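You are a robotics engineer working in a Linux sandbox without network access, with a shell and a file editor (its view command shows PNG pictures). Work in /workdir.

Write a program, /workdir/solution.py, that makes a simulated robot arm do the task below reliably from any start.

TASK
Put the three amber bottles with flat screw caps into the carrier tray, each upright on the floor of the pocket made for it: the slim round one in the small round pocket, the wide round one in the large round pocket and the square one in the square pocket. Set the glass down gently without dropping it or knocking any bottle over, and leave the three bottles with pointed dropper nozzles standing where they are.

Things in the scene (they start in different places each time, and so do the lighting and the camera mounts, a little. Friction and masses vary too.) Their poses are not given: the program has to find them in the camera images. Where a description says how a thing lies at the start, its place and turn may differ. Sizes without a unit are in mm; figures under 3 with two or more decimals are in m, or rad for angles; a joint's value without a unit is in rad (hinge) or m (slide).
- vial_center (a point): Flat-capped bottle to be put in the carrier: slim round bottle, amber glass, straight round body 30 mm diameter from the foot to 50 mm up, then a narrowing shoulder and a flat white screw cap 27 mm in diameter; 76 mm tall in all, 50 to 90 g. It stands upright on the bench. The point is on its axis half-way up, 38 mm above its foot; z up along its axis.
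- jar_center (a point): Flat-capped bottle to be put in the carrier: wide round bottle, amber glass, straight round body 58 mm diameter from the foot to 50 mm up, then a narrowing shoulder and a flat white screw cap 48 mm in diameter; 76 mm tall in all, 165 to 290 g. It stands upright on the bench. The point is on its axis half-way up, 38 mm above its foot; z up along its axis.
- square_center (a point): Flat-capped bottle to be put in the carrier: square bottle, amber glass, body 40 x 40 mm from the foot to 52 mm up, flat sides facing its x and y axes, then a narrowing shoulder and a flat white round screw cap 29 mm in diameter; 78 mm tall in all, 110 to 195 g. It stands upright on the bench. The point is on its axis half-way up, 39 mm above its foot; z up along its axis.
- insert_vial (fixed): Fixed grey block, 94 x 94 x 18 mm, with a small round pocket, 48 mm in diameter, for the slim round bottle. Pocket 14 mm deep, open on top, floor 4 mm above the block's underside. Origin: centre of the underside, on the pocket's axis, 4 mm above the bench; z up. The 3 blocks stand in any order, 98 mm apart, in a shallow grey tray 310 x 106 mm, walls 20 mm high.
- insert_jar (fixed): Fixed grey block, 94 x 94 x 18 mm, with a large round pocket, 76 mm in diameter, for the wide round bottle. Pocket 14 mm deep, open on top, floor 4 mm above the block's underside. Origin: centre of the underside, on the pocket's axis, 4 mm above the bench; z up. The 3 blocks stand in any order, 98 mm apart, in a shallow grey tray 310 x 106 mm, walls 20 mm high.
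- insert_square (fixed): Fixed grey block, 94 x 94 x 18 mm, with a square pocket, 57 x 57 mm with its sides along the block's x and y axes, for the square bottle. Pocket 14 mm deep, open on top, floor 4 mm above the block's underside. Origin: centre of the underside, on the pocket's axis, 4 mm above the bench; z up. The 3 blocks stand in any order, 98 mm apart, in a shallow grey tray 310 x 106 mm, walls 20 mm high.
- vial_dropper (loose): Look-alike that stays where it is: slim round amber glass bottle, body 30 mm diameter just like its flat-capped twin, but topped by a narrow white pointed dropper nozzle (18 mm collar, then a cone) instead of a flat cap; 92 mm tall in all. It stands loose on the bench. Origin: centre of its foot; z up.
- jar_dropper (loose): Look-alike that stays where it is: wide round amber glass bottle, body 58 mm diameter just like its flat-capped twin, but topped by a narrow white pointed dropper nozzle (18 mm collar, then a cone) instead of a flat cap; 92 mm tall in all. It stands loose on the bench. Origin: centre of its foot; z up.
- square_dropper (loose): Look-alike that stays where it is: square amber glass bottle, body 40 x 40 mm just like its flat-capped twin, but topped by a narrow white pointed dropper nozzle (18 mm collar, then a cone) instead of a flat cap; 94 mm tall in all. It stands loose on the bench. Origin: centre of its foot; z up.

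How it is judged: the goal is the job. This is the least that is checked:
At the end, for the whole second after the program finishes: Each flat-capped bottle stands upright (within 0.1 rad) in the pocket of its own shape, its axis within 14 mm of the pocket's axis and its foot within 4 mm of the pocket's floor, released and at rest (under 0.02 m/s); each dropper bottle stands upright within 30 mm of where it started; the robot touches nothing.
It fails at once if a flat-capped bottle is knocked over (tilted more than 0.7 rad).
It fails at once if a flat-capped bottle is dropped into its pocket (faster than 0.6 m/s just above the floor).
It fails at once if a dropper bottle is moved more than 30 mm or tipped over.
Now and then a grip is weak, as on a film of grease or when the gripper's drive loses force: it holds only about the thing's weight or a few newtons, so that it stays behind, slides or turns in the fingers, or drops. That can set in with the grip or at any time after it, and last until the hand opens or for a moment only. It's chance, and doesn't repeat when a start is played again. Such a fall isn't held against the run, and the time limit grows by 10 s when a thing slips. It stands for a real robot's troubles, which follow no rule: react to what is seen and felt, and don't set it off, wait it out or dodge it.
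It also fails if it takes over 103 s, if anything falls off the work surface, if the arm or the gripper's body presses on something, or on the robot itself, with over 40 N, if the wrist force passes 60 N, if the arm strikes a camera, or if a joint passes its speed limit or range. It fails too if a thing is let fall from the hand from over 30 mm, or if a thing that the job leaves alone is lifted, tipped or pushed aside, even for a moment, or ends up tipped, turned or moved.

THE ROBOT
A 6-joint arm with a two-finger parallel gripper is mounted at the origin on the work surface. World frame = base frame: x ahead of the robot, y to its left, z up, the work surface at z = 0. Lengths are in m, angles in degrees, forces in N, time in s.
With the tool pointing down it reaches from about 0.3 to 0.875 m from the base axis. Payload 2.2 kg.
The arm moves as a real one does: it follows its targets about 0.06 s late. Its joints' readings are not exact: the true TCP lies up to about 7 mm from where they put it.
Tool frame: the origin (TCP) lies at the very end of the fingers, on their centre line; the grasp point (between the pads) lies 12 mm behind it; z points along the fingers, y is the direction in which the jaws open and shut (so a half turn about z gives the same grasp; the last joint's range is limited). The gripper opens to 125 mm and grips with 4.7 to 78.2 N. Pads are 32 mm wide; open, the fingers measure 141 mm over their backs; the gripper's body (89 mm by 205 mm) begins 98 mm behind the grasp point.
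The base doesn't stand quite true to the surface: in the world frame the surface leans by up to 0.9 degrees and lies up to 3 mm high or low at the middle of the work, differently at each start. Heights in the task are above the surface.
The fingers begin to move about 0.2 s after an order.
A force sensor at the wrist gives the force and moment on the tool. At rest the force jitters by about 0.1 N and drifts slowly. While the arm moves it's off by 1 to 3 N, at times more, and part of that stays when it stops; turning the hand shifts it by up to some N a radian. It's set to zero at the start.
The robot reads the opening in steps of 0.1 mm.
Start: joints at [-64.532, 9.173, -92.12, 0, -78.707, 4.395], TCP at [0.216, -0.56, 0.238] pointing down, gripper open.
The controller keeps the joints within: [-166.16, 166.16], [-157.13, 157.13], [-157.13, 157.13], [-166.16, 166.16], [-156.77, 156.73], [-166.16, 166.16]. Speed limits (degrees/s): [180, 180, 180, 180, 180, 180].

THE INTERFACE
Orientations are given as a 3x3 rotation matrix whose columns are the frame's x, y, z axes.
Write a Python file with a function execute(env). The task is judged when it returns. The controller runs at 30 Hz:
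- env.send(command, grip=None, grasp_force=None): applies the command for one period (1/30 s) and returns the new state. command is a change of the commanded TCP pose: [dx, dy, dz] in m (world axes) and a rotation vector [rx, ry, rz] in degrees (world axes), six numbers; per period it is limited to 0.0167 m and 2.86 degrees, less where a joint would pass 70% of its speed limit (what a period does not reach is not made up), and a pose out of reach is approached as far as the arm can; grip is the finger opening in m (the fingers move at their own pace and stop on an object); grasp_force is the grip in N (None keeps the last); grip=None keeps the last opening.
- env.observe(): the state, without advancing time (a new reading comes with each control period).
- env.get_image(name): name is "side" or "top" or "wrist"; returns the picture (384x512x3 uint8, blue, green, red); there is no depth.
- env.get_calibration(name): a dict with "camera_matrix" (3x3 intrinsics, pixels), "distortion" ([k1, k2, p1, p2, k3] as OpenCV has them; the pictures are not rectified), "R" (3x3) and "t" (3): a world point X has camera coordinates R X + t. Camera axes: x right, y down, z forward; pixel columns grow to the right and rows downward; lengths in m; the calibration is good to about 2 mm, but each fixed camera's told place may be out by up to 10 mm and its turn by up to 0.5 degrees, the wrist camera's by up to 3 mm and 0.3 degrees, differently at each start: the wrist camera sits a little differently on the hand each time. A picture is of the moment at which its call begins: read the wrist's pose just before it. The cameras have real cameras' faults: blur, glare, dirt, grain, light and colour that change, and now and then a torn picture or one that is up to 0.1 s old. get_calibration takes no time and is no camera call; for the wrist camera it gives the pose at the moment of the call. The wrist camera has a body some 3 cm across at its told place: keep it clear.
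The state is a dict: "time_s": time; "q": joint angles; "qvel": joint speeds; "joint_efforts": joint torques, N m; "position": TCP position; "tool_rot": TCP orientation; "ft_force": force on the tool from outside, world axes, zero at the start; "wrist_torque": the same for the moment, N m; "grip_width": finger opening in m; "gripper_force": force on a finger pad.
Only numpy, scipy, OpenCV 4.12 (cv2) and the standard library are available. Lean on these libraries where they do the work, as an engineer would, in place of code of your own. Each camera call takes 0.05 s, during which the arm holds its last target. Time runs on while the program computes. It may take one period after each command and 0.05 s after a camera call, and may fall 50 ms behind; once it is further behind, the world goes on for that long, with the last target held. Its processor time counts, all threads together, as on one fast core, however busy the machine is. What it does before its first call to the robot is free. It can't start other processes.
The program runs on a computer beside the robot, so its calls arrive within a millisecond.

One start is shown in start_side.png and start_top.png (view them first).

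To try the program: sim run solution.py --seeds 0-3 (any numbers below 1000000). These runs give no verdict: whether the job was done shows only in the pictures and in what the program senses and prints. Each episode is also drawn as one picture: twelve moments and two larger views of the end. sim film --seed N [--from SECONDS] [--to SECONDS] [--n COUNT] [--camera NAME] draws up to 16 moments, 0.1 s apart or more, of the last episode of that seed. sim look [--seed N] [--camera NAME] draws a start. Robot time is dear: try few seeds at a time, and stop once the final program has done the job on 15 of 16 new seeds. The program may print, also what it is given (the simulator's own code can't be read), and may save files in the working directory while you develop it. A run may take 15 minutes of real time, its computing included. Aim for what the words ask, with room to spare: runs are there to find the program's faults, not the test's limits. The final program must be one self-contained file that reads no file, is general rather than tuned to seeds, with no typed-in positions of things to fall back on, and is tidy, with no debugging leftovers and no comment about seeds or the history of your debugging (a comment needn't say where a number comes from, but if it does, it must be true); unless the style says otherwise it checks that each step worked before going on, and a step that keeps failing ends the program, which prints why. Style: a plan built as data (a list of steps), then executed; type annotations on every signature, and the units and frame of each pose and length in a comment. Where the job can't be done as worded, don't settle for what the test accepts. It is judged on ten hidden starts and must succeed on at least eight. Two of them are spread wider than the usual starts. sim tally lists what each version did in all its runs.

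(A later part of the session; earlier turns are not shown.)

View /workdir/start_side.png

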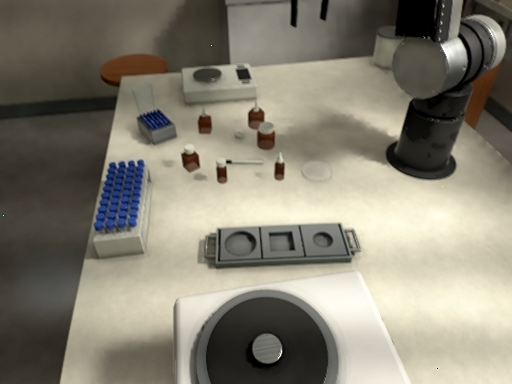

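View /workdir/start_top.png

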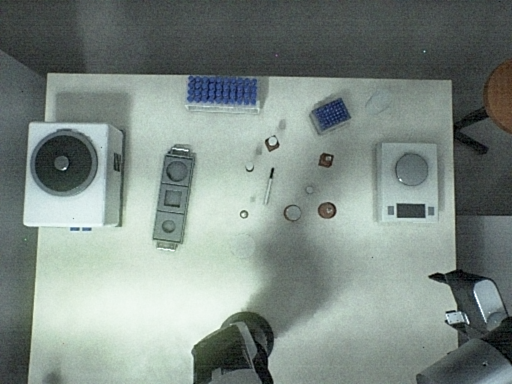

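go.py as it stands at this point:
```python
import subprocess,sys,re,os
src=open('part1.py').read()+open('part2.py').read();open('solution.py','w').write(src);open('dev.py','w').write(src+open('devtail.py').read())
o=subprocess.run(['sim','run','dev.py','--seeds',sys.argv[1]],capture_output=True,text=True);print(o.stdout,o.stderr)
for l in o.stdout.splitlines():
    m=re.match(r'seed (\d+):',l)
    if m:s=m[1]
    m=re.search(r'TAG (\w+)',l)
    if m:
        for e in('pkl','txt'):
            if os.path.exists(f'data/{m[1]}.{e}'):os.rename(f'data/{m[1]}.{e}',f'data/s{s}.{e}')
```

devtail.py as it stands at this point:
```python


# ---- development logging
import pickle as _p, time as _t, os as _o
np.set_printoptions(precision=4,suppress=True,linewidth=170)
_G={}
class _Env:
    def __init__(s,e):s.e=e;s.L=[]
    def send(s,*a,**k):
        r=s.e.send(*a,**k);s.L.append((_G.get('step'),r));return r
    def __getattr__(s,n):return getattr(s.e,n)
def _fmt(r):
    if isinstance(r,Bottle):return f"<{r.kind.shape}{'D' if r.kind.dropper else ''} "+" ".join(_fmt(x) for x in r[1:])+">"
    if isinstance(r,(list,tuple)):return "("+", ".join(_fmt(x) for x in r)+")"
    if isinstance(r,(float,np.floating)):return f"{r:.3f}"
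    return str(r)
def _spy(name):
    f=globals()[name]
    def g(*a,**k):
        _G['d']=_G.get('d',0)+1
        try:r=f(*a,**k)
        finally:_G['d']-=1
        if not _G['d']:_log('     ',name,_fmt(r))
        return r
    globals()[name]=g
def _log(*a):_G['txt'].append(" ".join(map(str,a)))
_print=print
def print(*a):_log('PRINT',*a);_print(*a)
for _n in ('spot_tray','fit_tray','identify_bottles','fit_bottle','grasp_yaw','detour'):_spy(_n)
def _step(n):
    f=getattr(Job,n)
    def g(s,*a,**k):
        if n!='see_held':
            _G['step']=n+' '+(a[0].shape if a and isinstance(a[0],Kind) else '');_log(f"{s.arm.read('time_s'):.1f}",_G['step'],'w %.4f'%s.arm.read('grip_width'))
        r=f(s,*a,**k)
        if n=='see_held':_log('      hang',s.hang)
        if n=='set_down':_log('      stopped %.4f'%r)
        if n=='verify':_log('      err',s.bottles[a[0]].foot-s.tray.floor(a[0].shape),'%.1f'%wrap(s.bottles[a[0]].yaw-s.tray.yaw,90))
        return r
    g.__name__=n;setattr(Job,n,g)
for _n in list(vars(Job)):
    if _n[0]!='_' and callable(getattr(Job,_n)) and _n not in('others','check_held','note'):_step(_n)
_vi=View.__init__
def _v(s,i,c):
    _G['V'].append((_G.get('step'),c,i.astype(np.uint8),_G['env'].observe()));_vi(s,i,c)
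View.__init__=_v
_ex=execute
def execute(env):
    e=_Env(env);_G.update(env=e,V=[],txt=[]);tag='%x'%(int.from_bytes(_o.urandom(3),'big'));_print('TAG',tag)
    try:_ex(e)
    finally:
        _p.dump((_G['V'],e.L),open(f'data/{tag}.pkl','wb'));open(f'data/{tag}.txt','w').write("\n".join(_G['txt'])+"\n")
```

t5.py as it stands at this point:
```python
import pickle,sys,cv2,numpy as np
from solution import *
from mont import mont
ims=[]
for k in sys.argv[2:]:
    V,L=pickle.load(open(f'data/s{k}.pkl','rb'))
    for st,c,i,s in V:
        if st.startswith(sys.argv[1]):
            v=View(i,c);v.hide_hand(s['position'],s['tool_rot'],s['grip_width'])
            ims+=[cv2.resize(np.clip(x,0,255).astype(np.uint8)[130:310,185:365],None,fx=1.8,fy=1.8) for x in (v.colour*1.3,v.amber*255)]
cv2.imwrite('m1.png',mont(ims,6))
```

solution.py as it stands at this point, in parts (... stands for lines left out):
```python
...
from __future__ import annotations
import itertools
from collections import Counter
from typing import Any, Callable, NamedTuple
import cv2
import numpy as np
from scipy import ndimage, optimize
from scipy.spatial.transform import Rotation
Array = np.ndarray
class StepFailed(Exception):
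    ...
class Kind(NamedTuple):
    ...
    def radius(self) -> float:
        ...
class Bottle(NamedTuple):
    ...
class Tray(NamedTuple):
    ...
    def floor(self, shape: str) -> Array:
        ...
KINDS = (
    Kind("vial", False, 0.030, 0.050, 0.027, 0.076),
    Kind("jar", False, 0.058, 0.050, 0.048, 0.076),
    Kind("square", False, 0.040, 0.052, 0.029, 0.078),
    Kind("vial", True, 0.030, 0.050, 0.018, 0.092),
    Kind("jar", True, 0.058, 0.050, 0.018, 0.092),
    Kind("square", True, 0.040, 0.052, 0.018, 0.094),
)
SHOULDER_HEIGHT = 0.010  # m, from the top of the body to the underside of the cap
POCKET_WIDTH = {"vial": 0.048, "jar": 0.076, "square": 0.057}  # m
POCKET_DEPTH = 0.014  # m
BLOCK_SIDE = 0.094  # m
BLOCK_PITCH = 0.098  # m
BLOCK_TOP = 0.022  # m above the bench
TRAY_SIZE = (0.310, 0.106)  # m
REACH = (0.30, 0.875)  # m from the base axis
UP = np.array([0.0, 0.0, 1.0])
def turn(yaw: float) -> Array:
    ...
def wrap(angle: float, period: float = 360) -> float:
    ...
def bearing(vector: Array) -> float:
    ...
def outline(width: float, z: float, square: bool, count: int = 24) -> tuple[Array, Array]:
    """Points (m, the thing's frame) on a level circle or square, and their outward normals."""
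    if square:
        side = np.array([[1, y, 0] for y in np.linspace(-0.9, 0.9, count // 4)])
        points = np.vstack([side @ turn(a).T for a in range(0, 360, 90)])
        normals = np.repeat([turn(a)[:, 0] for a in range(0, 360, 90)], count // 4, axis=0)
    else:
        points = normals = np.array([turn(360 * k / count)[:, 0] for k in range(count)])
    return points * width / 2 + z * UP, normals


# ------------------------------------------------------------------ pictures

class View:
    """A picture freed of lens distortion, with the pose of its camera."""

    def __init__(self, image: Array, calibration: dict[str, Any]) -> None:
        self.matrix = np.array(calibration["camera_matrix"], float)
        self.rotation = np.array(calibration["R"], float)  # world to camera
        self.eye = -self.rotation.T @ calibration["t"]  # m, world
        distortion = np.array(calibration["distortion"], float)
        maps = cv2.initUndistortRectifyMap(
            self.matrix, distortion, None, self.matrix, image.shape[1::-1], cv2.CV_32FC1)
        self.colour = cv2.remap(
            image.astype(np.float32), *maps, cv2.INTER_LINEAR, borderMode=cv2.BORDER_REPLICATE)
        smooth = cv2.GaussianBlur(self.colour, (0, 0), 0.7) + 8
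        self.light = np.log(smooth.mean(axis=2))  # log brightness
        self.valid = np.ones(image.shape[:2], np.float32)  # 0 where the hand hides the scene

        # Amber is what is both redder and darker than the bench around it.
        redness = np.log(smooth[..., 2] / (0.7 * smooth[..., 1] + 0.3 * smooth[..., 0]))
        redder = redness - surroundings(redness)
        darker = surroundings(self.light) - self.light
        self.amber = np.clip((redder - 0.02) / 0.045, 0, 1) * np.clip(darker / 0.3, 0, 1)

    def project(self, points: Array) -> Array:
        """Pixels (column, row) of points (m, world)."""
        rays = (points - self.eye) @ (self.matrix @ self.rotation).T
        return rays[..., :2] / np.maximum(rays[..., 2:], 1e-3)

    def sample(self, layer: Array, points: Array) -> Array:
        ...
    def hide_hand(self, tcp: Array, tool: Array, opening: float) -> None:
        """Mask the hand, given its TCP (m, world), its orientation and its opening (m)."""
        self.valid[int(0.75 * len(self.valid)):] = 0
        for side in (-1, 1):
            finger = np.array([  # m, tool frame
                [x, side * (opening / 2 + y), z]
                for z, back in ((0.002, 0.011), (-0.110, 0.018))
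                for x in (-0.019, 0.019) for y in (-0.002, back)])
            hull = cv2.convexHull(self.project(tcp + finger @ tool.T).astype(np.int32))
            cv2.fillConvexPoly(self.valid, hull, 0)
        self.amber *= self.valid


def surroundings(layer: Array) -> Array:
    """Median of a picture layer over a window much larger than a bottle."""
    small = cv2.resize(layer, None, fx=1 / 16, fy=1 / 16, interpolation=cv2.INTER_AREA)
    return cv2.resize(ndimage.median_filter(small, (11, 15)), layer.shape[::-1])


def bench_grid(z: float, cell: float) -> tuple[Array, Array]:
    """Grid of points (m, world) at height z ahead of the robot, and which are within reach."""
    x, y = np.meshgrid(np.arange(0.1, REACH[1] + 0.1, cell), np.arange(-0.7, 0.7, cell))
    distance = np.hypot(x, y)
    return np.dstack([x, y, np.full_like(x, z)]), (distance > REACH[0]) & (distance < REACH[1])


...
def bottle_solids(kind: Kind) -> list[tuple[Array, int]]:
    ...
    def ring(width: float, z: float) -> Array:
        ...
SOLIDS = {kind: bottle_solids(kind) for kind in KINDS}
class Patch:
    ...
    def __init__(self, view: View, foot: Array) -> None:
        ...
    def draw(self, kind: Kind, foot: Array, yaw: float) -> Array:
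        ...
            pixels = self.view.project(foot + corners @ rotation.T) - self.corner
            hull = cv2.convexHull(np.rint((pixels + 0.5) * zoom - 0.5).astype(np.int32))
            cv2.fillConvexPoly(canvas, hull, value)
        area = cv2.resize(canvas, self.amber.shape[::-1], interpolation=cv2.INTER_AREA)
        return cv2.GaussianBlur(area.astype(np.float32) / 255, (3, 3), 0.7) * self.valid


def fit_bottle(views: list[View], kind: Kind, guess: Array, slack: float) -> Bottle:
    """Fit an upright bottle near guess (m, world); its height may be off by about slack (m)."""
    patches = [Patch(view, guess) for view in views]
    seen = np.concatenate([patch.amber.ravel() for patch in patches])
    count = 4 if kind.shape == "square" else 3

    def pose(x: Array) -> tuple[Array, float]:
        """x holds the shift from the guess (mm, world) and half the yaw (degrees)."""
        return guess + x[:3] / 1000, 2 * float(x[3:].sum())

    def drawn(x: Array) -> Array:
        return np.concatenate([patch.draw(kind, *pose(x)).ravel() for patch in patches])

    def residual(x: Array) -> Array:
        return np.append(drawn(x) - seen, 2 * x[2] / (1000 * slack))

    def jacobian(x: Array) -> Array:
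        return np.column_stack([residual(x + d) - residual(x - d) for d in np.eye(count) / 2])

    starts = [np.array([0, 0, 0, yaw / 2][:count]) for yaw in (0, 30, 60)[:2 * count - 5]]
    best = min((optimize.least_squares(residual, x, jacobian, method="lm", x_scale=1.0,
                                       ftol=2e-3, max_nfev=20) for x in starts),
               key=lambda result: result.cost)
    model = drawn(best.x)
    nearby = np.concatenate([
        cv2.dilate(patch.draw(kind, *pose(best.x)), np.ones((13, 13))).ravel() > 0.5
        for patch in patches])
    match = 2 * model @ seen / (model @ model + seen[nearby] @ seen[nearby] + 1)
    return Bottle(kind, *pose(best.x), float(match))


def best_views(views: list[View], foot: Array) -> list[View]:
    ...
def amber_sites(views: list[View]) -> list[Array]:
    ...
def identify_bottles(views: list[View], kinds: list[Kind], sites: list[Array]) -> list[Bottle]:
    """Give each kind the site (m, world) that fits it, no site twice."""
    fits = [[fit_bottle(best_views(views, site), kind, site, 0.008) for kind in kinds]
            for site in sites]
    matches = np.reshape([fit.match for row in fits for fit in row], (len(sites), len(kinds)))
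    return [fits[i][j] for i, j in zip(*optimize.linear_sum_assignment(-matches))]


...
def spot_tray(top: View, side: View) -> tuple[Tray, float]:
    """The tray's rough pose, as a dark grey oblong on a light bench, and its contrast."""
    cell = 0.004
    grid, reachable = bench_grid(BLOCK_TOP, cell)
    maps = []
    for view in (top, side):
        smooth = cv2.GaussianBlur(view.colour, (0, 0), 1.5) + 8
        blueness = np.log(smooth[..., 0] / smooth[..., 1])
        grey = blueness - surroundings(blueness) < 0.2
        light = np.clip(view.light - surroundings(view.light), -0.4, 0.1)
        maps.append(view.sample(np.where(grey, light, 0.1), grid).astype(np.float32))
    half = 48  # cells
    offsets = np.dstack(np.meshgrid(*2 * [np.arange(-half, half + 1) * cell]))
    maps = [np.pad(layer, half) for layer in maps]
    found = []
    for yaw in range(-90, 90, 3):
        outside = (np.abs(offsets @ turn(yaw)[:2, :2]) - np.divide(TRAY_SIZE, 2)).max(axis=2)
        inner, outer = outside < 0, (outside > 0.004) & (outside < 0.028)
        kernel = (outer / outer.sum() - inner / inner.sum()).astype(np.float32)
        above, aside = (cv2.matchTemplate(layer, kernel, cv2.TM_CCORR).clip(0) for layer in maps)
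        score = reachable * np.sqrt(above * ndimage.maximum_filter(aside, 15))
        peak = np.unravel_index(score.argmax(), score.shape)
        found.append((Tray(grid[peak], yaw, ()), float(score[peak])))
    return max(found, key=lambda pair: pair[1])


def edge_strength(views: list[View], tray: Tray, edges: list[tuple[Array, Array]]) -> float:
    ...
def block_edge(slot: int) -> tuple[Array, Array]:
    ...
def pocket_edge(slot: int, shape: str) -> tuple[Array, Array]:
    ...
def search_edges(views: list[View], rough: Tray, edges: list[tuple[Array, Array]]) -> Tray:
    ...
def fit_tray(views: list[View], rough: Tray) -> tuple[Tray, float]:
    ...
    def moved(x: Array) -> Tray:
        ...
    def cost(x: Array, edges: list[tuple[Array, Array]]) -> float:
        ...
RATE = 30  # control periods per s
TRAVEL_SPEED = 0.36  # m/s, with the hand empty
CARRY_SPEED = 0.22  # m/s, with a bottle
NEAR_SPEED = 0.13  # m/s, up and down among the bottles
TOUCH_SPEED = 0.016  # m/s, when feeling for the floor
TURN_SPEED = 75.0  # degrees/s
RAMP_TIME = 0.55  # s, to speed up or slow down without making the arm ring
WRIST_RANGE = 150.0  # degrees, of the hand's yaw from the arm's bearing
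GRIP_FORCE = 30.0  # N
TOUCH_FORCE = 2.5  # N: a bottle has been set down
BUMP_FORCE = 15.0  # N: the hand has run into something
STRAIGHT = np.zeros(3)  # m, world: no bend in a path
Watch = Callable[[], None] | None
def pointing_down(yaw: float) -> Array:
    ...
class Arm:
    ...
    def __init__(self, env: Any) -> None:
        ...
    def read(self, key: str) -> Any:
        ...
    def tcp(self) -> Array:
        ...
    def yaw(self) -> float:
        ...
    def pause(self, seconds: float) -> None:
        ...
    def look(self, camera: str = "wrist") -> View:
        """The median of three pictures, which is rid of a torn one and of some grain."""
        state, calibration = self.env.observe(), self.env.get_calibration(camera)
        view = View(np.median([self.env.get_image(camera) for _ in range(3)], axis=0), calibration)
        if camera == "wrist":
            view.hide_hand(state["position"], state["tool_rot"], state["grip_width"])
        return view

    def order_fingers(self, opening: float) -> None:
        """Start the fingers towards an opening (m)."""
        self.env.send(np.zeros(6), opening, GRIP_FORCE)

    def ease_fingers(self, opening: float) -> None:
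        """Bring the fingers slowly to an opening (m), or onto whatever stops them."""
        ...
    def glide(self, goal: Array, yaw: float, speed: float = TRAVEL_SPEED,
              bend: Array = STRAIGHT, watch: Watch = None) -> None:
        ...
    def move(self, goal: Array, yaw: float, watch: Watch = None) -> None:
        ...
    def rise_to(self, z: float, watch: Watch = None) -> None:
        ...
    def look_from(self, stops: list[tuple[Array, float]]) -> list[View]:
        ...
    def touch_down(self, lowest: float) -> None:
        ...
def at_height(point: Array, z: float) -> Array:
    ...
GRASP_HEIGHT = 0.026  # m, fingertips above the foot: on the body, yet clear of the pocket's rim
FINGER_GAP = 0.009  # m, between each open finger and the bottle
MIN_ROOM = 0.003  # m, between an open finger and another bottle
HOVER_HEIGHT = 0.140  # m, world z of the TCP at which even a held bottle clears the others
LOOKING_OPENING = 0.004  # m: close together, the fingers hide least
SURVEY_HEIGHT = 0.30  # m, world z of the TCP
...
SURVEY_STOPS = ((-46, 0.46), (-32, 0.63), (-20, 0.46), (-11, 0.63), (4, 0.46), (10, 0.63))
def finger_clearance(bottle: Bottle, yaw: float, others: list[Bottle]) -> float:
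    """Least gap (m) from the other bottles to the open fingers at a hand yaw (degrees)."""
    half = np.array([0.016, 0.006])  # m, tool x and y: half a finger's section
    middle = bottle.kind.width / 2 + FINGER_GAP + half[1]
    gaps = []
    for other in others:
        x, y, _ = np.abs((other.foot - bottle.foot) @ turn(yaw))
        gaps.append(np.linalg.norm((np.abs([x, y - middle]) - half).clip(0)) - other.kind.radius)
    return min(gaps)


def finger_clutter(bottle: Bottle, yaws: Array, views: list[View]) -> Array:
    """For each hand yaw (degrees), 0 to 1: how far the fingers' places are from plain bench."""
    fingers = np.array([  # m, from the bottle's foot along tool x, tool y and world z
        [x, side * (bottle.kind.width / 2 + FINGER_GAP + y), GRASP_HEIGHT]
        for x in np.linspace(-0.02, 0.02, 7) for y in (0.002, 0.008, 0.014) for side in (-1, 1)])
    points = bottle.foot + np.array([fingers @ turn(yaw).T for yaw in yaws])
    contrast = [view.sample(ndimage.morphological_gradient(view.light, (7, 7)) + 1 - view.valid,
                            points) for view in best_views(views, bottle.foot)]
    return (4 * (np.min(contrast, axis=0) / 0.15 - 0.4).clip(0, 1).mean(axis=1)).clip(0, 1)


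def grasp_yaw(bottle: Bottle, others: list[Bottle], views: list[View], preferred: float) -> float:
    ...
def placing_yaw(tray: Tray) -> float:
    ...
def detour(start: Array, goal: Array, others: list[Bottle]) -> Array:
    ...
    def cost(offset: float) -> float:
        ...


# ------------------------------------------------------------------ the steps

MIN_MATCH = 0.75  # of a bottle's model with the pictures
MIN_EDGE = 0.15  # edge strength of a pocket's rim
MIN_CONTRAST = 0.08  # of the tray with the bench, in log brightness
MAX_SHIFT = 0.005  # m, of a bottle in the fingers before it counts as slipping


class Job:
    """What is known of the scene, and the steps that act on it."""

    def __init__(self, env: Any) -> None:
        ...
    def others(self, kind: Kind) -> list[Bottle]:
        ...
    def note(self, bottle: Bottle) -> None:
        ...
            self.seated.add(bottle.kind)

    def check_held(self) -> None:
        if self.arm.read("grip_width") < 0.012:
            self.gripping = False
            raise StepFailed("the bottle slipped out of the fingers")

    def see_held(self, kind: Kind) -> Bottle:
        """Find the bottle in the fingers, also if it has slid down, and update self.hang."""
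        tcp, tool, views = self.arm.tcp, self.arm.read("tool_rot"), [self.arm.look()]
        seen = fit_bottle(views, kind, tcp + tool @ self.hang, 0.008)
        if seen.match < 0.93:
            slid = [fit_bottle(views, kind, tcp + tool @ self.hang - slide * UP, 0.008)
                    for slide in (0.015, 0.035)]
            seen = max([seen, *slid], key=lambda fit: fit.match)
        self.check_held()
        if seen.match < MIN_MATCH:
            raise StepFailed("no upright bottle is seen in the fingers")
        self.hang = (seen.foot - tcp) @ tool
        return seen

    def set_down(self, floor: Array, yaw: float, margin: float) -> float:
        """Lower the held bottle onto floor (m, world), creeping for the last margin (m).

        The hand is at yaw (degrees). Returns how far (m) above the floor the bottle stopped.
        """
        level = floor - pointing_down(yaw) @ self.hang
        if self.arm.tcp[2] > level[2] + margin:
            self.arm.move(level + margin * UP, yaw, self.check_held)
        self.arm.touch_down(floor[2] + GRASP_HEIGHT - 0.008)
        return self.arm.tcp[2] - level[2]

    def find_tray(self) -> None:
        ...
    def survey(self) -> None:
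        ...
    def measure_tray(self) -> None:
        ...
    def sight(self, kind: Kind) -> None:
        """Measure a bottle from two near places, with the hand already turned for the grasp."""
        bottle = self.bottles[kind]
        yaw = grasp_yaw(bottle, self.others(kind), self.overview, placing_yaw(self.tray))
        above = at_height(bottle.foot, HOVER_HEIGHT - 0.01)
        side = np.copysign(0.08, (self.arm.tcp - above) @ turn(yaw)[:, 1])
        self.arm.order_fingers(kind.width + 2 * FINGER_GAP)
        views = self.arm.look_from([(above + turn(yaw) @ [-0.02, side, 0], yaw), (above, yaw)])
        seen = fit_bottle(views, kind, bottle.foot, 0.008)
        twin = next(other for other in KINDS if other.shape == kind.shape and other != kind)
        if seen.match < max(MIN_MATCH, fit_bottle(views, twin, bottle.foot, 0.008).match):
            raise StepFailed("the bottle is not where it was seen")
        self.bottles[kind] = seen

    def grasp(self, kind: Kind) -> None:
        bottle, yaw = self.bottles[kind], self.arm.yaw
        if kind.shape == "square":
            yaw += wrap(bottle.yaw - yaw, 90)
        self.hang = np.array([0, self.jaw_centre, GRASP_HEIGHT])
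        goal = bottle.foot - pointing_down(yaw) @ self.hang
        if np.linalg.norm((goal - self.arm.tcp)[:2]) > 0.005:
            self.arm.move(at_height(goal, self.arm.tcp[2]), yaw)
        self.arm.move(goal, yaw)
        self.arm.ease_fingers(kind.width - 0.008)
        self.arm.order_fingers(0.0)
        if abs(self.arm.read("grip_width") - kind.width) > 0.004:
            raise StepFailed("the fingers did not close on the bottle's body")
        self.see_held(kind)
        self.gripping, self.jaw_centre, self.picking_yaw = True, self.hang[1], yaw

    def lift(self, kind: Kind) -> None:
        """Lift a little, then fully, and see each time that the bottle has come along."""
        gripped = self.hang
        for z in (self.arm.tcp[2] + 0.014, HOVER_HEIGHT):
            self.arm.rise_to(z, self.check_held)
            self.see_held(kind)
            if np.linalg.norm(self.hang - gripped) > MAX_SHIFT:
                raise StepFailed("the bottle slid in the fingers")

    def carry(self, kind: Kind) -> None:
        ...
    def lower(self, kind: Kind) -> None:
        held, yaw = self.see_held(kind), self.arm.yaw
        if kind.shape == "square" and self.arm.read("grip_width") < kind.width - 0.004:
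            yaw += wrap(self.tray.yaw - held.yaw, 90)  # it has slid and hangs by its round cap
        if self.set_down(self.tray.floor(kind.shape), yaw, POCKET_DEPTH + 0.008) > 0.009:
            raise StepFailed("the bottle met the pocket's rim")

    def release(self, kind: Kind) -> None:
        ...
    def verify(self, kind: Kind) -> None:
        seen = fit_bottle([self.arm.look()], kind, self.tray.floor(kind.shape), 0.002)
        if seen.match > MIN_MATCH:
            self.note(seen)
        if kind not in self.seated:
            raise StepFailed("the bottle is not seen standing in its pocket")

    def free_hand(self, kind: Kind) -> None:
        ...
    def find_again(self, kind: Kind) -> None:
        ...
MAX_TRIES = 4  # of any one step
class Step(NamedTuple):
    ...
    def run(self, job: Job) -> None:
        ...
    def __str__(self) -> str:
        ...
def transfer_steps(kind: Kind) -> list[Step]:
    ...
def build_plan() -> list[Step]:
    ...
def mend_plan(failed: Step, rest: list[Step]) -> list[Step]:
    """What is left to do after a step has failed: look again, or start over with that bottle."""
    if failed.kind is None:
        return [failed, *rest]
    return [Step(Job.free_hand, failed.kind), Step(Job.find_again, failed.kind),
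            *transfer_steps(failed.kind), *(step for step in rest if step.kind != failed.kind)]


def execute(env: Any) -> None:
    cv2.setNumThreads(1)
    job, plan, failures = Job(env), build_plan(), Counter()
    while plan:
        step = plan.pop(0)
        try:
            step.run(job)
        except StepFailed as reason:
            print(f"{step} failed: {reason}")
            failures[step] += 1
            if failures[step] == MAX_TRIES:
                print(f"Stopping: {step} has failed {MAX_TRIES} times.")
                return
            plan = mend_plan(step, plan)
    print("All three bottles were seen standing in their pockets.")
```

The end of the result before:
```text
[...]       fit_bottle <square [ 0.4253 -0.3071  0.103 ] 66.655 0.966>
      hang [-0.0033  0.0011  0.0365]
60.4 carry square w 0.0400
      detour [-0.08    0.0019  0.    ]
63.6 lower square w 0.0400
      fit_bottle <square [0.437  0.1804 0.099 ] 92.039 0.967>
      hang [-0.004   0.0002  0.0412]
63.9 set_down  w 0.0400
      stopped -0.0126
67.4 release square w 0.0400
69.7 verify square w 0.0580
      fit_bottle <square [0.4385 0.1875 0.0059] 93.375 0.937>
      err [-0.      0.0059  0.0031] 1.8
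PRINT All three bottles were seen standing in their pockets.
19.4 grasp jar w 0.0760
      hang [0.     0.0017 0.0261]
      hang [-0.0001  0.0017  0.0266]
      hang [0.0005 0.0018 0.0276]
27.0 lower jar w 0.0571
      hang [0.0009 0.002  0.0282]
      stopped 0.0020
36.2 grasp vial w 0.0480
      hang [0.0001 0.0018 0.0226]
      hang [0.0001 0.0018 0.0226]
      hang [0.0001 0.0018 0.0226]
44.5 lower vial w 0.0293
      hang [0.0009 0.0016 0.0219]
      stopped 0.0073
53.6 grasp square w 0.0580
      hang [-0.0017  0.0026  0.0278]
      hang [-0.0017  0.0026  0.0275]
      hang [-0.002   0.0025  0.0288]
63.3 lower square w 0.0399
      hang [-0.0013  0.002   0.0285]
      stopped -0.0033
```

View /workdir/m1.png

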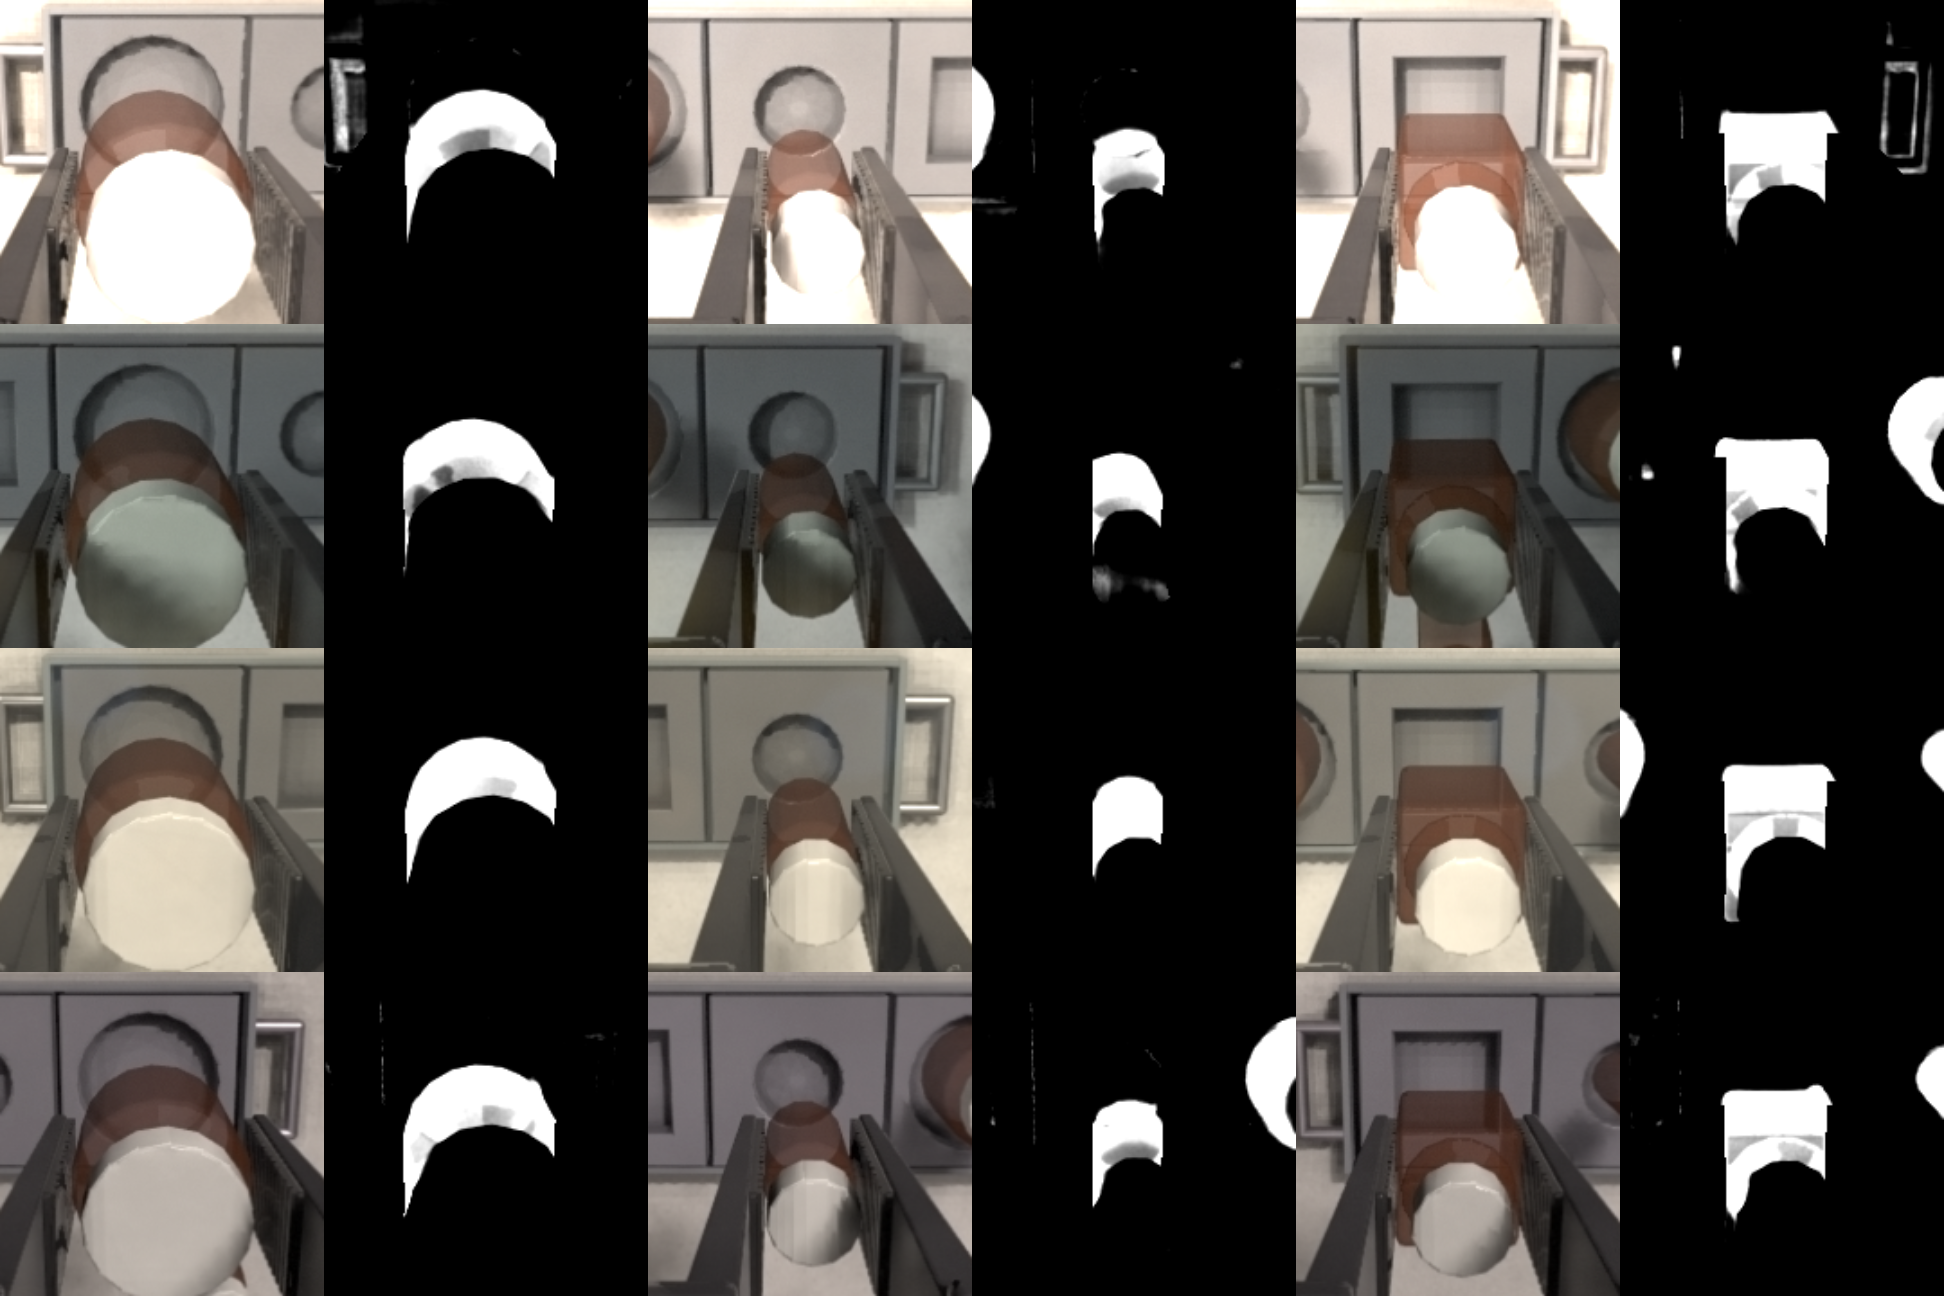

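```bash
cd /workdir; cat > ed.py <<'E'
class F:
    def __init__(s,n):s.n=n;s.s=open(n).read()
    def rep(s,a,b):
        assert a in s.s,a
        s.s=s.s.replace(a,b);s.w()
    def between(s,a,b,new):
        i=s.s.index(a);j=s.s.index(b,i) if b else len(s.s);s.s=s.s[:i]+new+s.s[j:];s.w()
    def w(s):open(s.n,'w').write(s.s)
E
python3 - <<'E'
from ed import F
f=F('part1.py')
f.rep('''with the pose of its camera."""

    def __init__(self, image: Array, calibration: dict[str, Any]) -> None:''','''with the pose of its camera.

    state is the robot's state if the picture is the wrist camera's, else None.
    """

    def __init__(self, image: Array, calibration: dict[str, Any],
                 state: dict[str, Any] | None) -> None:''')
f.between("\n        # Amber is what","    def project",'''        if state is not None:
            self.hide_hand(state["position"], state["tool_rot"], state["grip_width"])

        # Amber is what is both redder and darker than the bench around it.
        redness = np.log(smooth[..., 2] / (0.7 * smooth[..., 1] + 0.3 * smooth[..., 0]))
        redder, darker = self.excess(redness), -self.excess(self.light)
        self.amber = self.valid * ((redder - 0.02) / 0.045).clip(0, 1) * (darker / 0.3).clip(0, 1)

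    def excess(self, layer: Array) -> Array:
        """A picture layer less its median over a window much larger than a bottle."""
        scene = np.where(self.valid > 0, layer, np.median(layer[self.valid > 0]))
        small = cv2.resize(scene, None, fx=1 / 16, fy=1 / 16, interpolation=cv2.INTER_AREA)
        return layer - cv2.resize(ndimage.median_filter(small, (11, 15)), layer.shape[::-1])

''')
f.between("        self.amber *= self.valid","def bench_grid","\n\n")
f.rep("blueness - surroundings(blueness)","view.excess(blueness)")
f.rep("np.clip(view.light - surroundings(view.light), -0.4, 0.1)","view.excess(view.light).clip(-0.4, 0.1)")
f.rep('''def fit_bottle(views: list[View], kind: Kind, guess: Array, slack: float) -> Bottle:
    """Fit an upright bottle near guess (m, world); its height may be off by about slack (m)."""
''','''def fit_bottle(views: list[View], kind: Kind, guess: Array, free: str = "xyz") -> Bottle:
    """Fit an upright bottle, shifting its foot from guess (m, world) along the free world axes."""
    stiffness = np.where([axis in free for axis in "xyz"], [0.02, 0.02, 0.25], 50)  # per mm
''')
f.rep("2 * x[2] / (1000 * slack)","stiffness * x[:3]")
f.rep("kind, site, 0.008)","kind, site)")
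f=F('part2.py')
f.rep("bottle.foot, 0.008)","bottle.foot)")
f.rep("self.tray.floor(kind.shape), 0.002)",'self.tray.floor(kind.shape), "xy")')
f.between("        view = View(np.median","    def order_f",'''        image = np.median([self.env.get_image(camera) for _ in range(3)], axis=0)
        return View(image, calibration, state if camera == "wrist" else None)

''')
f.between("    def see_held","    def set_down",'''    def see_held(self, kind: Kind, free: str) -> tuple[Array, float]:
        """The held bottle's foot (m, tool frame) and yaw (degrees, world).

        It is sought along the free world axes from where it hung before.
        """
        tcp, tool = self.arm.tcp, self.arm.read("tool_rot")
        seen = fit_bottle([self.arm.look()], kind, tcp + tool @ self.hang, free)
        self.check_held()
        if seen.match < MIN_MATCH:
            raise StepFailed("no upright bottle is seen in the fingers")
        return (seen.foot - tcp) @ tool, seen.yaw

    def note_slide(self, hang: Array) -> bool:
        """Whether a new sighting of the foot (m, tool frame) shows a slide; if so, keep it."""
        slid = hang[2] - self.hang[2] > MAX_SLIDE
        if slid:
            self.hang = hang
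        return slid

''')
f.rep("MAX_SHIFT = 0.005  # m, of a bottle in the fingers before it counts as slipping","MAX_SLIDE = 0.005  # m, down the fingers: less is within the camera's error")
f.rep("        self.see_held(kind)\n        self.gripping,",'        self.hang, _ = self.see_held(kind, "xy")\n        self.gripping,')
f.rep("        gripped = self.hang\n","")
f.rep('''            self.see_held(kind)
            if np.linalg.norm(self.hang - gripped) > MAX_SHIFT:''','''            if self.note_slide(self.see_held(kind, "z")[0]):''')
f.between("        held, yaw = self.see_held","            raise StepFailed(\"the bottle met",'''        hang, bottle_yaw = self.see_held(kind, "z")
        self.note_slide(hang)
        yaw = self.arm.yaw
        if kind.shape == "square" and self.arm.read("grip_width") < kind.width - 0.004:
            yaw += wrap(self.tray.yaw - bottle_yaw, 90)  # it has slid and hangs by its round cap
        stop = self.set_down(self.tray.floor(kind.shape), yaw, POCKET_DEPTH + 0.010)
        if stop > 0.8 * POCKET_DEPTH:
''')
f.between("    return [Step(Job.free_hand","def execute",'''    recovery = [Step(Job.free_hand, failed.kind)]
    if failed.action not in (Job.grasp, Job.lift):
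        recovery.append(Step(Job.find_again, failed.kind))
    return [*recovery, *transfer_steps(failed.kind),
            *(step for step in rest if step.kind != failed.kind)]


''')
f=F('devtail.py')
f.rep("def _v(s,i,c):","def _v(s,i,c,st):");f.rep("_G['env'].observe()));_vi(s,i,c)","st));_vi(s,i,c,st)");f.rep("'      hang',s.hang","'      hang',r[0]");f.rep("'note'","'note','note_slide'")
E
cat part1.py part2.py > solution.py; cat > t6.py <<'E'
import pickle,sys,numpy as np
from solution import *
np.set_printoptions(precision=1,suppress=True,linewidth=170)
for k in sys.argv[1:]:
    V,L=pickle.load(open(f'data/s{k}.pkl','rb'))
    for st,c,i,s in V:
        a=st.split()
        if a[0] in('grasp','lift','lower'):
            kind=[x for x in KINDS if x.shape==a[1]][0]
            if a[0]=='grasp':hang=np.array([0,0,.026]);print('\n',k,a[1],end=' ')
            b=fit_bottle([View(i,c,s)],kind,s['position']+s['tool_rot']@hang,'xy' if a[0]=='grasp' else 'z');h=(b.foot-s['position'])@s['tool_rot']
            if a[0]=='grasp':hang=h
            print(h*1000,'%.2f'%b.match,end=' | ')
E
python3 t6.py 0 1 2 3; cat > sm.sh <<'E'
for s in "$@"; do echo "== $s"; grep -hE "PRINT" data/s$s.txt; grep -h ident data/s$s.txt | grep -oE "<\w+|[0-9.]+>" | tr '\n' ' '; echo; grep -h "_tray (" data/s$s.txt; grep -hE "stopped|err|grasp_yaw" data/s$s.txt | tr -s ' \n' ' '; echo; done
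E
echo; python3 go.py 4-9 | grep -v drawn; bash sm.sh 4 5 6 7 8 9
```

```text

 0 jar [ 0.8  1.9 26. ] 0.99 | [ 0.8  1.9 26. ] 0.99 | [ 0.8  1.9 26.4] 0.99 | [ 0.8  1.9 25.5] 0.98 | 
 0 vial [-0.9  1.8 26. ] 0.98 | [-0.9  1.8 26. ] 0.98 | [-0.9  1.8 25.9] 0.98 | [-0.9  1.8 26.8] 0.96 | 
 0 square [ 0.4  2.7 26. ] 0.98 | [ 0.4  2.7 25.7] 0.98 | [ 0.4  2.7 26. ] 0.98 | [ 0.4  2.6 27.4] 0.98 | 
 1 jar [-0.8 -1.1 26. ] 0.99 | [-0.8 -1.1 26. ] 0.99 | [-0.8 -1.1 25.4] 0.99 | [-0.9 -1.1 26. ] 0.98 | 
 1 vial [-0.7 -1.3 26. ] 0.98 | [-0.7 -1.3 26.6] 0.98 | [-0.7 -1.3 26.2] 0.98 | [-0.7 -1.3 26.6] 0.97 | 
 1 square [ 0.1  0.7 26. ] 0.97 | [ 0.1  0.7 26.4] 0.97 | [ 0.1  0.7 25.7] 0.97 | [ 0.1  0.7 26. ] 0.96 | 
 2 jar [ 0.   1.6 26. ] 0.99 | [ 0.   1.6 25.6] 0.99 | [ 0.   1.6 28.9] 0.99 | [ 0.   1.6 29.6] 0.99 | 
 2 vial [-1.1  1.9 26. ] 0.99 | [-1.1  1.9 26.2] 0.99 | [-1.1  1.9 26. ] 0.99 | [-1.1  1.9 25.9] 0.98 | 
 2 square [-1.3  2.7 26. ] 0.98 | [-1.3  2.7 26.2] 0.98 | [-1.3  2.7 25.7] 0.98 | [-1.3  2.7 26.2] 0.99 | 
 3 jar [-0.4  1.1 26. ] 0.99 | [-0.4  1.1 25.6] 0.99 | [-0.4  1.1 25.8] 0.99 | [-0.4  1.2 25.9] 0.97 | 
 3 vial [-0.5  1.7 26. ] 0.99 | [-0.5  1.7 26. ] 0.99 | [-0.5  1.7 26.1] 0.99 | [-0.5  1.7 26.7] 0.98 | 
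 3 square [-1.4  1.9 26. ] 0.99 | [-1.4  1.9 26. ] 0.99 | [-1.4  1.9 26.2] 0.99 | [-1.4  1.9 26.3] 0.98 | 
seed 4: ran (91.34 s, 4.89 s of it while the program computed)
  peaks (forces smoothed over 0.04 s; joint_speed as a share of its limit): {'wrist_N': 12.03, 'joint_speed': 0.34}
  printed:
    TAG 22040c
    lift (jar) failed: the bottle slid in the fingers
    lift (vial) failed: the bottle slid in the fingers
    All three bottles were seen standing in their pockets.
seed 5: ran (71.36 s, 5.84 s of it while the program computed)
  peaks (forces smoothed over 0.04 s; joint_speed as a share of its limit): {'wrist_N': 11.97, 'joint_speed': 0.36}
  printed:
    TAG bb6772
    All three bottles were seen standing in their pockets.
seed 6: ran (68.4 s, 5.05 s of it while the program computed)
  peaks (forces smoothed over 0.04 s; joint_speed as a share of its limit): {'wrist_N': 9.2, 'joint_speed': 0.4}
  printed:
    TAG c7aa11
    All three bottles were seen standing in their pockets.
seed 7: ran (81.54 s, 4.72 s of it while the program computed)
  peaks (forces smoothed over 0.04 s; joint_speed as a share of its limit): {'wrist_N': 13.0, 'joint_speed': 0.3}
  printed:
    TAG 1dc619
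    lift (jar) failed: the bottle slid in the fingers
    All three bottles were seen standing in their pockets.
seed 8: ran (67.18 s, 5.3 s of it while the program computed)
  peaks (forces smoothed over 0.04 s; joint_speed as a share of its limit): {'wrist_N': 8.55, 'joint_speed': 0.55}
  printed:
    TAG 52cdef
    All three bottles were seen standing in their pockets.
seed 9: ran (69.16 s, 4.17 s of it while the program computed)
  peaks (forces smoothed over 0.04 s; joint_speed as a share of its limit): {'wrist_N': 6.43, 'joint_speed': 0.38}
  printed:
    TAG 56fcff
    All three bottles were seen standing in their pockets.
6 run
 
== 4
PRINT lift (jar) failed: the bottle slid in the fingers
PRINT lift (vial) failed: the bottle slid in the fingers
PRINT All three bottles were seen standing in their pockets.
<jarD 0.971> <squareD 0.930> <jar 0.928> <square 0.946> <vialD 0.918> <vial 0.929> 
      spot_tray (([0.548 0.316 0.022], 3, ()), 0.387)
      fit_tray (([0.5323 0.3222 0.0154], 5.929, (vial, square, jar)), 0.863)
 grasp_yaw 40.929 stopped -0.0228 grasp_yaw 35.929 stopped 0.0024 err [ 0.0008 -0.0004 0. ] -5.9 grasp_yaw 95.929 stopped -0.0219 grasp_yaw 95.929 stopped 0.0063 err [-0.0005 -0. 0. ] -5.9 grasp_yaw 129.900 stopped 0.0026 err [-0.0006 0.0006 0. ] 0.2 
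== 5
PRINT All three bottles were seen standing in their pockets.
<jarD 0.968> <jar 0.952> <squareD 0.962> <square 0.941> <vialD 0.946> <vial 0.960> 
      spot_tray (([0.516 0.26  0.022], 6, ()), 0.349)
      fit_tray (([0.5083 0.275  0.0189], 7.829, (square, vial, jar)), 0.860)
 grasp_yaw 97.829 stopped 0.0009 err [0.0004 0.0009 0. ] -7.8 grasp_yaw 97.829 stopped 0.0047 err [0.0004 0.0002 0. ] -7.8 grasp_yaw 73.388 stopped 0.0002 err [-0. 0.0022 0. ] -1.1 
== 6
PRINT All three bottles were seen standing in their pockets.
<jarD 0.962> <square 0.924> <squareD 0.885> <jar 0.846> <vialD 0.887> <vial 0.928> 
      spot_tray (([0.476 0.28  0.022], -3, ()), 0.382)
      fit_tray (([0.4621 0.2867 0.0235], -1.820, (square, jar, vial)), 0.617)
 grasp_yaw 88.180 stopped 0.0020 err [0. 0. 0.] 1.8 grasp_yaw 88.180 stopped 0.0015 err [ 0.0008 -0.0003 0. ] 1.8 grasp_yaw 125.461 stopped 0.0031 err [-0.0001 -0.0007 -0. ] 0.8 
== 7
PRINT lift (jar) failed: the bottle slid in the fingers
PRINT All three bottles were seen standing in their pockets.
<jarD 0.949> <squareD 0.939> <square 0.925> <jar 0.926> <vialD 0.942> <vial 0.897> 
      spot_tray (([0.432 0.316 0.022], -9, ()), 0.380)
      fit_tray (([0.4095 0.3248 0.0228], -7.699, (jar, square, vial)), 0.865)
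 grasp_yaw 42.301 stopped -0.0229 grasp_yaw 37.301 stopped 0.0031 err [0.0006 0.0002 0. ] 7.7 grasp_yaw 72.301 stopped 0.0047 err [ 0.0004 -0.0006 0. ] 7.7 grasp_yaw 89.227 stopped 0.0038 err [0.0004 0.0004 0. ] 0.8 
== 8
PRINT All three bottles were seen standing in their pockets.
<jarD 0.954> <jar 0.953> <square 0.836> <squareD 0.955> <vialD 0.941> <vial 0.969> 
      spot_tray (([0.528 0.268 0.022], 0, ()), 0.327)
      fit_tray (([0.4969 0.2739 0.0177], 4.403, (vial, square, jar)), 0.874)
 grasp_yaw 94.403 stopped 0.0032 err [ 0.0009 -0.0001 0. ] -4.4 grasp_yaw 149.403 stopped 0.0064 err [ 0.001 -0.0005 0. ] -4.4 grasp_yaw 50.297 stopped 0.0015 err [0.0002 0.0011 0. ] 1.8 
== 9
PRINT All three bottles were seen standing in their pockets.
<jarD 0.964> <squareD 0.912> <square 0.926> <jar 0.941> <vialD 0.892> <vial 0.930> 
      spot_tray (([0.572 0.236 0.022], -3, ()), 0.328)
      fit_tray (([0.5596 0.2421 0.0154], -3.563, (square, vial, jar)), 0.800)
 grasp_yaw 91.437 stopped 0.0022 err [0.0003 0.0005 0. ] 3.6 grasp_yaw 86.437 stopped 0.0051 err [ 0.0007 -0. 0. ] 3.6 grasp_yaw 71.333 stopped 0.0021 err [0.0004 0.0017 0. ] 0.8
```

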